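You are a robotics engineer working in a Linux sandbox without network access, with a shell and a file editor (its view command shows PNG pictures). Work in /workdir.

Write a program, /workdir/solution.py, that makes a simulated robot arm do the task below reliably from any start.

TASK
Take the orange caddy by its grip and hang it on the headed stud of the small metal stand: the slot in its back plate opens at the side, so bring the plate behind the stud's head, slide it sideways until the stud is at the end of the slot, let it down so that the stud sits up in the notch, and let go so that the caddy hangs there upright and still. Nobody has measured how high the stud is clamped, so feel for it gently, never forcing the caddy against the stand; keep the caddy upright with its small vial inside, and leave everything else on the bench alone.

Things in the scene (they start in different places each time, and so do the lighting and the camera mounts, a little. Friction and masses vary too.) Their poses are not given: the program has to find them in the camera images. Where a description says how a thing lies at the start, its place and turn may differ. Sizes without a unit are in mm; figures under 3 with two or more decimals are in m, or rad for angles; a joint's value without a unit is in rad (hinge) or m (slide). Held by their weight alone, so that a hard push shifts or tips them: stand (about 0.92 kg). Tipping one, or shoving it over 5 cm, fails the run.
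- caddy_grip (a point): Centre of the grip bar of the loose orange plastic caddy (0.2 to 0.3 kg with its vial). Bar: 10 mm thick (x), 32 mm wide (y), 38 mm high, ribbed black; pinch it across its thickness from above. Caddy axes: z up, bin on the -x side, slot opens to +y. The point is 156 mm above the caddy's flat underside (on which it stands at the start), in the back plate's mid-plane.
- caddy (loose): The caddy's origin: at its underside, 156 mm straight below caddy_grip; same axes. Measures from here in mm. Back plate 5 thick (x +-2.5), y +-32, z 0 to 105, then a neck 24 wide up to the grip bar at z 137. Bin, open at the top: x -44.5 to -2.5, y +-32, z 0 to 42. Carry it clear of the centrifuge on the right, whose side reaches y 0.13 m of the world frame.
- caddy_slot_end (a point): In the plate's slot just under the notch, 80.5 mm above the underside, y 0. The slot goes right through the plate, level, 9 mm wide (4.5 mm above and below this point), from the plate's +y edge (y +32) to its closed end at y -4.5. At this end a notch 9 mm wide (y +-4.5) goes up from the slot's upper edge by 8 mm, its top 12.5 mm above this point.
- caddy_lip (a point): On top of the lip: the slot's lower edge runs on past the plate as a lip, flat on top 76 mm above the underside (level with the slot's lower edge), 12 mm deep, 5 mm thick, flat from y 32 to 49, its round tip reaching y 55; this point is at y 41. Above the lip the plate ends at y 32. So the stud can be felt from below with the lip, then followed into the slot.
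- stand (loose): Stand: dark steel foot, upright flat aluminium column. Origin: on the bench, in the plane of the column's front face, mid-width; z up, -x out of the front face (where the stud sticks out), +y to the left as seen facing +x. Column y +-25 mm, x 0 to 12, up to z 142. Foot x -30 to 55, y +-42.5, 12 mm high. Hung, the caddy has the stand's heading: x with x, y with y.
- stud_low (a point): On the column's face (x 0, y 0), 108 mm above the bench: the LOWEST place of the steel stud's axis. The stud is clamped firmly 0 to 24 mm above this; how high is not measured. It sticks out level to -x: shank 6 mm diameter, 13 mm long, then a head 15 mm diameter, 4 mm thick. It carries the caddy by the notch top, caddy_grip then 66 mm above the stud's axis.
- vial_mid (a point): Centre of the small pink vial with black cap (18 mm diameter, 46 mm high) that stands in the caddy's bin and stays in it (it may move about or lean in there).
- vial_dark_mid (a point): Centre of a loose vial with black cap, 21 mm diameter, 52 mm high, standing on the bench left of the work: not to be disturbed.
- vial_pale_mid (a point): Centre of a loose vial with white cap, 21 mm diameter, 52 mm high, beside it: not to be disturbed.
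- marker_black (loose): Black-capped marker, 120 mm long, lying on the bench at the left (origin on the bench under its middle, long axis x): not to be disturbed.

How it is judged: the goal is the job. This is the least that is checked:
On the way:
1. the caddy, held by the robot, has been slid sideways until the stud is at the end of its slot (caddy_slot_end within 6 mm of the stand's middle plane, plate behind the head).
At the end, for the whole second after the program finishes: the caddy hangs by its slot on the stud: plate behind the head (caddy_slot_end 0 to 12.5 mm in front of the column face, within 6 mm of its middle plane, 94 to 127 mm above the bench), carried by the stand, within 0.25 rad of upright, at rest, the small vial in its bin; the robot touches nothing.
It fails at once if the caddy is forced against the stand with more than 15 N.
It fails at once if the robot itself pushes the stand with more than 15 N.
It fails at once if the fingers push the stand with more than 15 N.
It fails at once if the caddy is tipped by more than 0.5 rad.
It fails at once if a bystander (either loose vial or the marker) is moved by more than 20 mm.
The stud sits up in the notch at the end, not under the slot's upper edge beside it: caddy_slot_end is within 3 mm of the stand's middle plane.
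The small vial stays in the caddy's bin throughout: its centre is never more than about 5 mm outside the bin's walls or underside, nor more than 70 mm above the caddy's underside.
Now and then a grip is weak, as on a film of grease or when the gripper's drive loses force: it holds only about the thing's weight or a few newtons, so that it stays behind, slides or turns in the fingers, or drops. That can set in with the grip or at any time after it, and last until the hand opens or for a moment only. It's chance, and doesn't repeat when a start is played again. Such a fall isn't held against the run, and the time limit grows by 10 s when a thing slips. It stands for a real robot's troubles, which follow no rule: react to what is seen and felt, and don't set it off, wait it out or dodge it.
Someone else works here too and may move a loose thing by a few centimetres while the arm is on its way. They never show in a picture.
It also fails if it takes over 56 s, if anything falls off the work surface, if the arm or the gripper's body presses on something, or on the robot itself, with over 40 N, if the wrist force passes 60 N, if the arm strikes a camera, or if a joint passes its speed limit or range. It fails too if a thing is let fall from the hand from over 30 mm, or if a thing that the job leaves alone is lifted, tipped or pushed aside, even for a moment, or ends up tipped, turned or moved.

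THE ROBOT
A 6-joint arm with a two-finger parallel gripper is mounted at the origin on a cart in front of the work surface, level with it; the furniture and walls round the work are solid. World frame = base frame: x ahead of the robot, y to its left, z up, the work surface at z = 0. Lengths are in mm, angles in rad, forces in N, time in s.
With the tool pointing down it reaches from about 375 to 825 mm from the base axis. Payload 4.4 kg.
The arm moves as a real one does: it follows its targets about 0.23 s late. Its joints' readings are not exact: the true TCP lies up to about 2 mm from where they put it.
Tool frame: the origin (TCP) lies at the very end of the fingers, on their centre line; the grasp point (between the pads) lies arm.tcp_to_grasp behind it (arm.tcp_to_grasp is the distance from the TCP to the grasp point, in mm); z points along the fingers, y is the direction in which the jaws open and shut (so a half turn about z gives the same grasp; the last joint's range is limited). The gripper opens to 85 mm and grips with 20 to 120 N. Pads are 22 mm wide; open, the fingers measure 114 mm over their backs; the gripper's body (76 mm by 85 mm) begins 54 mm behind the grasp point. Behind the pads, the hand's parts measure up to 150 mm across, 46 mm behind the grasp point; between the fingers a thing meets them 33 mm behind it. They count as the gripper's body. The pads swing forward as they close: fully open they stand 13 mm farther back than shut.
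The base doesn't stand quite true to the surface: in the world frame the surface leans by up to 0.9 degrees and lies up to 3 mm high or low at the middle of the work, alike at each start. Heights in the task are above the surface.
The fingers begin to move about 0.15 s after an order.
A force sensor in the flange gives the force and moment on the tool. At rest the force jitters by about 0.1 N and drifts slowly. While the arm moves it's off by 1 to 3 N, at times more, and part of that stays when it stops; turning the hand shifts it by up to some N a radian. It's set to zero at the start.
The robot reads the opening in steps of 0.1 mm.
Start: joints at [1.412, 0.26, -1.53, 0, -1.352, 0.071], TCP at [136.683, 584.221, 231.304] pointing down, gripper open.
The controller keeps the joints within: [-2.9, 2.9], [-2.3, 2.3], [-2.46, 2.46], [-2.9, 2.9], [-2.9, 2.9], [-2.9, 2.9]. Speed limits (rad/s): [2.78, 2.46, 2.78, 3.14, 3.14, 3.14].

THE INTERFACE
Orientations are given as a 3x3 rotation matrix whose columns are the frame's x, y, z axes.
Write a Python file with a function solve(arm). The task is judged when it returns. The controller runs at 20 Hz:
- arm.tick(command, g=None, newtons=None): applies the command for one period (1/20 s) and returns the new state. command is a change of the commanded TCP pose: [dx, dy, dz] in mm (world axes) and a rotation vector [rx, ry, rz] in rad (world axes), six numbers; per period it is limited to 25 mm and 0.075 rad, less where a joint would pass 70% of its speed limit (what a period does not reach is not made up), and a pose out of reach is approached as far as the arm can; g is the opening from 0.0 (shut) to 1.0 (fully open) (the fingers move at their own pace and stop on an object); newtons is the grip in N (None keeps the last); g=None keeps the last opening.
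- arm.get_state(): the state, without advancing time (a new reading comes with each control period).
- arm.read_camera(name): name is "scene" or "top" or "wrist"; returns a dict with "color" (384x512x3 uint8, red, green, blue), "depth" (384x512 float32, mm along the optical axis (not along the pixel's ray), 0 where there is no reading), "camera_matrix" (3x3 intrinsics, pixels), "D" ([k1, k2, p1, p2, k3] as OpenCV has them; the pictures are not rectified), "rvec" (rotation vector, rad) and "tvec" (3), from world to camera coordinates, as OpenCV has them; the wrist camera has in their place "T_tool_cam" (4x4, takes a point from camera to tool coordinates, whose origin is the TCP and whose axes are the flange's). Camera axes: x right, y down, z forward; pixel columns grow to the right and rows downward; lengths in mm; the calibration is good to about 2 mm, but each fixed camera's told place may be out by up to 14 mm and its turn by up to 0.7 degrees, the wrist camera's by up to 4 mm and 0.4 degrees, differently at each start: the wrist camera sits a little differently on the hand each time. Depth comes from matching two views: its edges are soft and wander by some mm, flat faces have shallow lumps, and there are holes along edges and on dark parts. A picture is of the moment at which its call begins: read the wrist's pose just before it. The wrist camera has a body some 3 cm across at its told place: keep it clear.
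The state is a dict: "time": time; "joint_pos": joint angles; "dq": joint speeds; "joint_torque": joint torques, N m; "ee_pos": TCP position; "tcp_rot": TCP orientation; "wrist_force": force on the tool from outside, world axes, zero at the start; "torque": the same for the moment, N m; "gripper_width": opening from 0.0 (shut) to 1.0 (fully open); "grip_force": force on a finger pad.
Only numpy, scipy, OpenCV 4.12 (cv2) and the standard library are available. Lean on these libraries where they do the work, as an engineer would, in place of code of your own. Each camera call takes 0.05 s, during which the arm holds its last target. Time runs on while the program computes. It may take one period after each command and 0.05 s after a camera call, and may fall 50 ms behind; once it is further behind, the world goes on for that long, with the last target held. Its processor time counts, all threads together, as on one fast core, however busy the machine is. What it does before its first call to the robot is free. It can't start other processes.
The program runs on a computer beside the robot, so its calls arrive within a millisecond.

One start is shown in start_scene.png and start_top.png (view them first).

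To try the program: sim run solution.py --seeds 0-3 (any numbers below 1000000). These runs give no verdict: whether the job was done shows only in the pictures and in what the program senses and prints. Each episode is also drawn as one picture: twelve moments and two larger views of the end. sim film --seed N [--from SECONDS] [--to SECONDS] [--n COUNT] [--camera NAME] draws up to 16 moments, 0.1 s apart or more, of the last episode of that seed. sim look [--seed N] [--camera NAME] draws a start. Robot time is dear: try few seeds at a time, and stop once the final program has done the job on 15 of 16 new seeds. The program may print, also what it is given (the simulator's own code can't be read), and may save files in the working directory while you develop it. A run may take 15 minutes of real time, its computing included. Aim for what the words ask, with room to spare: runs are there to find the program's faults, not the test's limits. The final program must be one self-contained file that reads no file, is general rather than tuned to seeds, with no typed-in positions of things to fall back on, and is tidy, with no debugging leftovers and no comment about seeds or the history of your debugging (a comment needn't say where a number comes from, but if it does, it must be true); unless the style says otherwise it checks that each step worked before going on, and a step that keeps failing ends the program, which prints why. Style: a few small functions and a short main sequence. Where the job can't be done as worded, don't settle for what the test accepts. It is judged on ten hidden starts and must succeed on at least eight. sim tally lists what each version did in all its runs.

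View /workdir/start_scene.png

View /workdir/start_top.png

```bash
cd /workdir; ls -la; sim --help; sim run --help; sim look --help; sim film --help; nproc; python3 -c "import matplotlib; print(matplotlib.__version__)"
```

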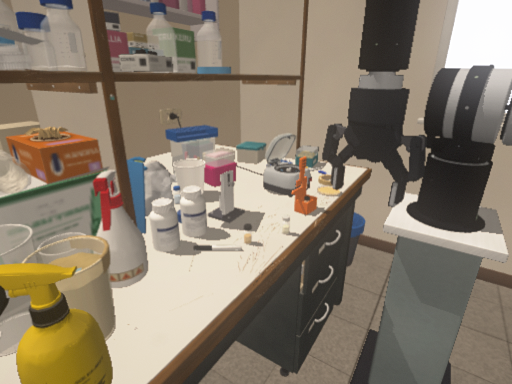

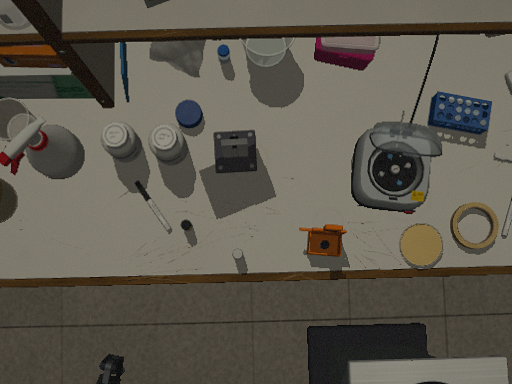

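```text
total 576
drwxr-xr-x  3 agent agent   4096 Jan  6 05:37 .
drwxr-xr-x 23 root  root    4096 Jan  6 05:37 ..
drwxr-xr-x  2 agent agent   4096 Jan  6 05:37 pics
-rw-r--r--  1 agent agent 272297 Jan  1  1970 start_scene.png
-rw-r--r--  1 agent agent 302163 Jan  1  1970 start_top.png
usage: sim [-h] {run,look,film,tally} ...

positional arguments:
  {run,look,film,tally}

options:
  -h, --help            show this help message and exit
usage: sim run [-h] [--seeds SEEDS] [--film] program

positional arguments:
  program

options:
  -h, --help     show this help message and exit
  --seeds SEEDS
  --film
usage: sim look [-h] [--seed SEED] [--camera CAMERA]

options:
  -h, --help       show this help message and exit
  --seed SEED
  --camera CAMERA
usage: sim film [-h] [--seed SEED] [--from START] [--to STOP] [--n N]
                [--camera CAMERA]

options:
  -h, --help       show this help message and exit
  --seed SEED
  --from START
  --to STOP
  --n N
  --camera CAMERA
4
Traceback (most recent call last):
  File "<string>", line 1, in <module>
    import matplotlib; print(matplotlib.__version__)
    ^^^^^^^^^^^^^^^^^
ModuleNotFoundError: No module named 'matplotlib'
```

```bash
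cd /workdir; mkdir -p dev; cat > dev/grab.py <<'E'
import numpy as np, pickle, time
def solve(arm):
    s=arm.get_state(); print(s, arm.tcp_to_grasp, [a for a in dir(arm) if not a.startswith('_')])
    d={n:arm.read_camera(n) for n in ("scene","top","wrist")}
    for n in d: print(n,{k:v for k,v in d[n].items() if k not in('color','depth')})
    d['s']=s
    pickle.dump(d,open('/workdir/dev/g_%d.pkl'%(time.time()*1000),'wb'))
E
sim run dev/grab.py --seeds 0-3; ls dev pics; sim look --seed 1 --camera wrist
```

```text
seed 0: ran (1.45 s)
  peaks (forces smoothed over 0.04 s; joint_speed as a share of its limit): {'wrist_N': 0.03, 'joint_speed': 0.0}
  printed:
    {'time': 0.0, 'joint_pos': array([ 1.41218876e+00,  2.60510910e-01, -1.53043322e+00,  7.78565626e-05,
           -1.35169709e+00,  7.12834638e-02]), 'dq': array([ 3.72901034e-04, -9.87664129e-05, -9.38680473e-04, -3.46487733e-04,
           -1.36183255e-04, -3.23677151e-05]), 'joint_torque': array([ 4.90924635e-01, -7.36890856e+01,  4.64454585e+01, -1.30517719e+00,
           -5.71832391e-02,  9.71766313e-03]), 'ee_pos': array([136.61256747, 583.91539143, 230.72619427]), 'tcp_rot': array([[ 2.27790436e-01,  9.73710152e-01, -2.40656027e-04],
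           [ 9.73709614e-01, -2.27790563e-01, -1.02340496e-03],
           [-1.05131897e-03, -1.20722612e-06, -9.99999447e-01]]), 'wrist_force': array([0., 0., 0.]), 'torque': array([-5.65933526e-05, -7.96286552e-04,  4.81682016e-04]), 'grip_force': 0.0, 'gripper_width': 0.9993793911007026} 18.700000000000003 ['Unreachable', 'get_state', 'read_camera', 'tcp_to_grasp', 'tick']
    scene {'camera_matrix': array([[293.28952646,   0.        , 256.67378767],
           [  0.        , 293.28952646, 187.99111181],
           [  0.        ,   0.        ,   1.        ]]), 'D': array([-0.00766988,  0.        ,  0.        ,  0.        ,  0.        ]), 'rvec': array([ 0.61666229, -2.27841867,  1.5196106 ]), 'tvec': array([573.06132651,  61.7488942 , 924.92683507])}
    top {'camera_matrix': array([[696.97521491,   0.        , 248.67839966],
           [  0.        , 696.97521491, 186.79343283],
           [  0.        ,   0.        ,   1.        ]]), 'D': array([-0.05918456,  0.        ,  0.        ,  0.        ,  0.        ]), 'rvec': array([ 2.15332453, -2.16108739,  0.11356353]), 'tvec': array([ 387.82454821,  501.81977634, 1371.33404044])}
    wrist {'camera_matrix': array([[386.05338305,   0.        , 265.89767351],
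           [  0.        , 386.05338305, 196.52284951],
           [  0.        ,   0.        ,   1.        ]]), 'D': array([-0.08918837,  0.        ,  0.        ,  0.        ,  0.        ]), 'T_tool_cam': array([[ 4.29022964e-05, -9.59677212e-01, -2.81104333e-01,
             7.13691783e+01],
           [ 9.99999998e-01,  2.63508376e-05,  6.26600016e-05,
            -1.07917425e+01],
           [-5.27260410e-05, -2.81104335e-01,  9.59677211e-01,
            -1.42736491e+02],
           [ 0.00000000e+00,  0.00000000e+00,  0.00000000e+00,
             1.00000000e+00]])}
seed 1: ran (1.45 s)
  peaks (forces smoothed over 0.04 s; joint_speed as a share of its limit): {'wrist_N': 0.03, 'joint_speed': 0.0}
  printed:
    {'time': 0.0, 'joint_pos': array([ 1.41219647e+00,  2.60517970e-01, -1.53044397e+00,  7.01884730e-05,
           -1.35169491e+00,  7.13038402e-02]), 'dq': array([-9.98782261e-05,  2.34509993e-04, -8.37844807e-04, -9.04012457e-05,
            1.17941385e-03,  5.64171139e-04]), 'joint_torque': array([ 4.96192309e-01, -7.37209392e+01,  4.64574812e+01, -1.30156974e+00,
           -3.03403474e-02,  2.26220225e-02]), 'ee_pos': array([136.60997302, 583.91103974, 230.71706133]), 'tcp_rot': array([[ 2.27801150e-01,  9.73707646e-01, -2.35725379e-04],
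           [ 9.73707091e-01, -2.27801272e-01, -1.04002006e-03],
           [-1.06637402e-03,  7.39029223e-06, -9.99999431e-01]]), 'wrist_force': array([0., 0., 0.]), 'torque': array([0.00922941, 0.00615259, 0.00347774]), 'grip_force': 0.0, 'gripper_width': 0.9993793911007026} 18.700000000000003 ['Unreachable', 'get_state', 'read_camera', 'tcp_to_grasp', 'tick']
    scene {'camera_matrix': array([[293.28952646,   0.        , 256.67378767],
           [  0.        , 293.28952646, 187.99111181],
           [  0.        ,   0.        ,   1.        ]]), 'D': array([-0.00766988,  0.        ,  0.        ,  0.        ,  0.        ]), 'rvec': array([ 0.68390469, -2.25366321,  1.50346308]), 'tvec': array([635.2313001 ,  69.81614982, 905.20443609])}
    top {'camera_matrix': array([[696.97521491,   0.        , 248.67839966],
           [  0.        , 696.97521491, 186.79343283],
           [  0.        ,   0.        ,   1.        ]]), 'D': array([-0.05918456,  0.        ,  0.        ,  0.        ,  0.        ]), 'rvec': array([ 2.14812524, -2.19036884,  0.08711799]), 'tvec': array([ 387.62919926,  451.77938392, 1372.92972197])}
    wrist {'camera_matrix': array([[386.05338305,   0.        , 265.89767351],
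           [  0.        , 386.05338305, 196.52284951],
           [  0.        ,   0.        ,   1.        ]]), 'D': array([-0.08918837,  0.        ,  0.        ,  0.        ,  0.        ]), 'T_tool_cam': array([[ 4.29022964e-05, -9.59677212e-01, -2.81104333e-01,
             7.13692133e+01],
           [ 9.99999998e-01,  2.63508376e-05,  6.26600016e-05,
            -1.07912152e+01],
           [-5.27260410e-05, -2.81104335e-01,  9.59677211e-01,
            -1.42739051e+02],
           [ 0.00000000e+00,  0.00000000e+00,  0.00000000e+00,
             1.00000000e+00]])}
seed 2: ran (1.45 s)
  peaks (forces smoothed over 0.04 s; joint_speed as a share of its limit): {'wrist_N': 0.03, 'joint_speed': 0.0}
  printed:
    {'time': 0.0, 'joint_pos': array([ 1.41220684e+00,  2.60518234e-01, -1.53043901e+00,  7.71381810e-05,
           -1.35170329e+00,  7.13100206e-02]), 'dq': array([-0.00018514, -0.00019234,  0.00018073,  0.00018473,  0.00084814,
           -0.00053508]), 'joint_torque': array([ 4.91011900e-01, -7.37423516e+01,  4.64445092e+01, -1.30566145e+00,
           -5.49790776e-02, -1.74968101e-02]), 'ee_pos': array([136.60134234, 583.91203581, 230.71895841]), 'tcp_rot': array([[ 2.27798541e-01,  9.73708255e-01, -2.42995955e-04],
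           [ 9.73707697e-01, -2.27798671e-01, -1.04259513e-03],
           [-1.07053764e-03,  8.94617412e-07, -9.99999427e-01]]), 'wrist_force': array([0., 0., 0.]), 'torque': array([-0.00014168,  0.00134083,  0.00101111]), 'grip_force': 0.0, 'gripper_width': 0.9993793911007026} 18.700000000000003 ['Unreachable', 'get_state', 'read_camera', 'tcp_to_grasp', 'tick']
    scene {'camera_matrix': array([[293.28952646,   0.        , 256.67378767],
           [  0.        , 293.28952646, 187.99111181],
           [  0.        ,   0.        ,   1.        ]]), 'D': array([-0.00766988,  0.        ,  0.        ,  0.        ,  0.        ]), 'rvec': array([ 0.67570491, -2.27381062,  1.50673716]), 'tvec': array([588.92701795,  66.63792475, 921.34068519])}
    top {'camera_matrix': array([[696.97521491,   0.        , 248.67839966],
           [  0.        , 696.97521491, 186.79343283],
           [  0.        ,   0.        ,   1.        ]]), 'D': array([-0.05918456,  0.        ,  0.        ,  0.        ,  0.        ]), 'rvec': array([ 2.11892788, -2.18702813,  0.1052567 ]), 'tvec': array([ 391.24622116,  478.07103423, 1397.28845583])}
    wrist {'camera_matrix': array([[386.05338305,   0.        , 265.89767351],
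           [  0.        , 386.05338305, 196.52284951],
           [  0.        ,   0.        ,   1.        ]]), 'D': array([-0.08918837,  0.        ,  0.        ,  0.        ,  0.        ]), 'T_tool_cam': array([[ 4.29022964e-05, -9.59677212e-01, -2.81104333e-01,
             7.13663810e+01],
           [ 9.99999998e-01,  2.63508376e-05,  6.26600016e-05,
            -1.07896788e+01],
           [-5.27260410e-05, -2.81104335e-01,  9.59677211e-01,
            -1.42742526e+02],
           [ 0.00000000e+00,  0.00000000e+00,  0.00000000e+00,
             1.00000000e+00]])}
seed 3: ran (1.45 s)
  peaks (forces smoothed over 0.04 s; joint_speed as a share of its limit): {'wrist_N': 0.03, 'joint_speed': 0.0}
  printed:
    {'time': 0.0, 'joint_pos': array([ 1.41219937e+00,  2.60516848e-01, -1.53044671e+00,  7.62627213e-05,
           -1.35168454e+00,  7.12997811e-02]), 'dq': array([-0.00029773,  0.00045558, -0.00017921,  0.00032082,  0.00029882,
           -0.00037453]), 'joint_torque': array([ 4.70680824e-01, -7.37783264e+01,  4.64390367e+01, -1.27840891e+00,
           -4.35162360e-02, -3.48242915e-03]), 'ee_pos': array([136.60654146, 583.91426786, 230.71597713]), 'tcp_rot': array([[ 2.27795664e-01,  9.73708929e-01, -2.40194734e-04],
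           [ 9.73708383e-01, -2.27795791e-01, -1.03044312e-03],
           [-1.05806702e-03,  8.50849656e-07, -9.99999440e-01]]), 'wrist_force': array([0., 0., 0.]), 'torque': array([-0.00726581,  0.00113803,  0.00553891]), 'grip_force': 0.0, 'gripper_width': 0.9993793911007026} 18.700000000000003 ['Unreachable', 'get_state', 'read_camera', 'tcp_to_grasp', 'tick']
    scene {'camera_matrix': array([[293.28952646,   0.        , 256.67378767],
           [  0.        , 293.28952646, 187.99111181],
           [  0.        ,   0.        ,   1.        ]]), 'D': array([-0.00766988,  0.        ,  0.        ,  0.        ,  0.        ]), 'rvec': array([ 0.70667833, -2.25289071,  1.53343055]), 'tvec': array([609.56532922, 102.06178149, 922.31434041])}
    top {'camera_matrix': array([[696.97521491,   0.        , 248.67839966],
           [  0.        , 696.97521491, 186.79343283],
           [  0.        ,   0.        ,   1.        ]]), 'D': array([-0.05918456,  0.        ,  0.        ,  0.        ,  0.        ]), 'rvec': array([ 2.15211042, -2.17954229,  0.09587852]), 'tvec': array([ 372.6973072 ,  475.10823068, 1399.89665102])}
    wrist {'camera_matrix': array([[386.05338305,   0.        , 265.89767351],
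           [  0.        , 386.05338305, 196.52284951],
           [  0.        ,   0.        ,   1.        ]]), 'D': array([-0.08918837,  0.        ,  0.        ,  0.        ,  0.        ]), 'T_tool_cam': array([[ 4.29022964e-05, -9.59677212e-01, -2.81104333e-01,
             7.13680259e+01],
           [ 9.99999998e-01,  2.63508376e-05,  6.26600016e-05,
            -1.07910980e+01],
           [-5.27260410e-05, -2.81104335e-01,  9.59677211e-01,
            -1.42738045e+02],
           [ 0.00000000e+00,  0.00000000e+00,  0.00000000e+00,
             1.00000000e+00]])}
4 run
dev:
g_1799213849289.pkl
g_1799213849330.pkl
g_1799213849378.pkl
g_1799213849395.pkl
grab.py

pics:
picture: /workdir/pics/look_1.png
```

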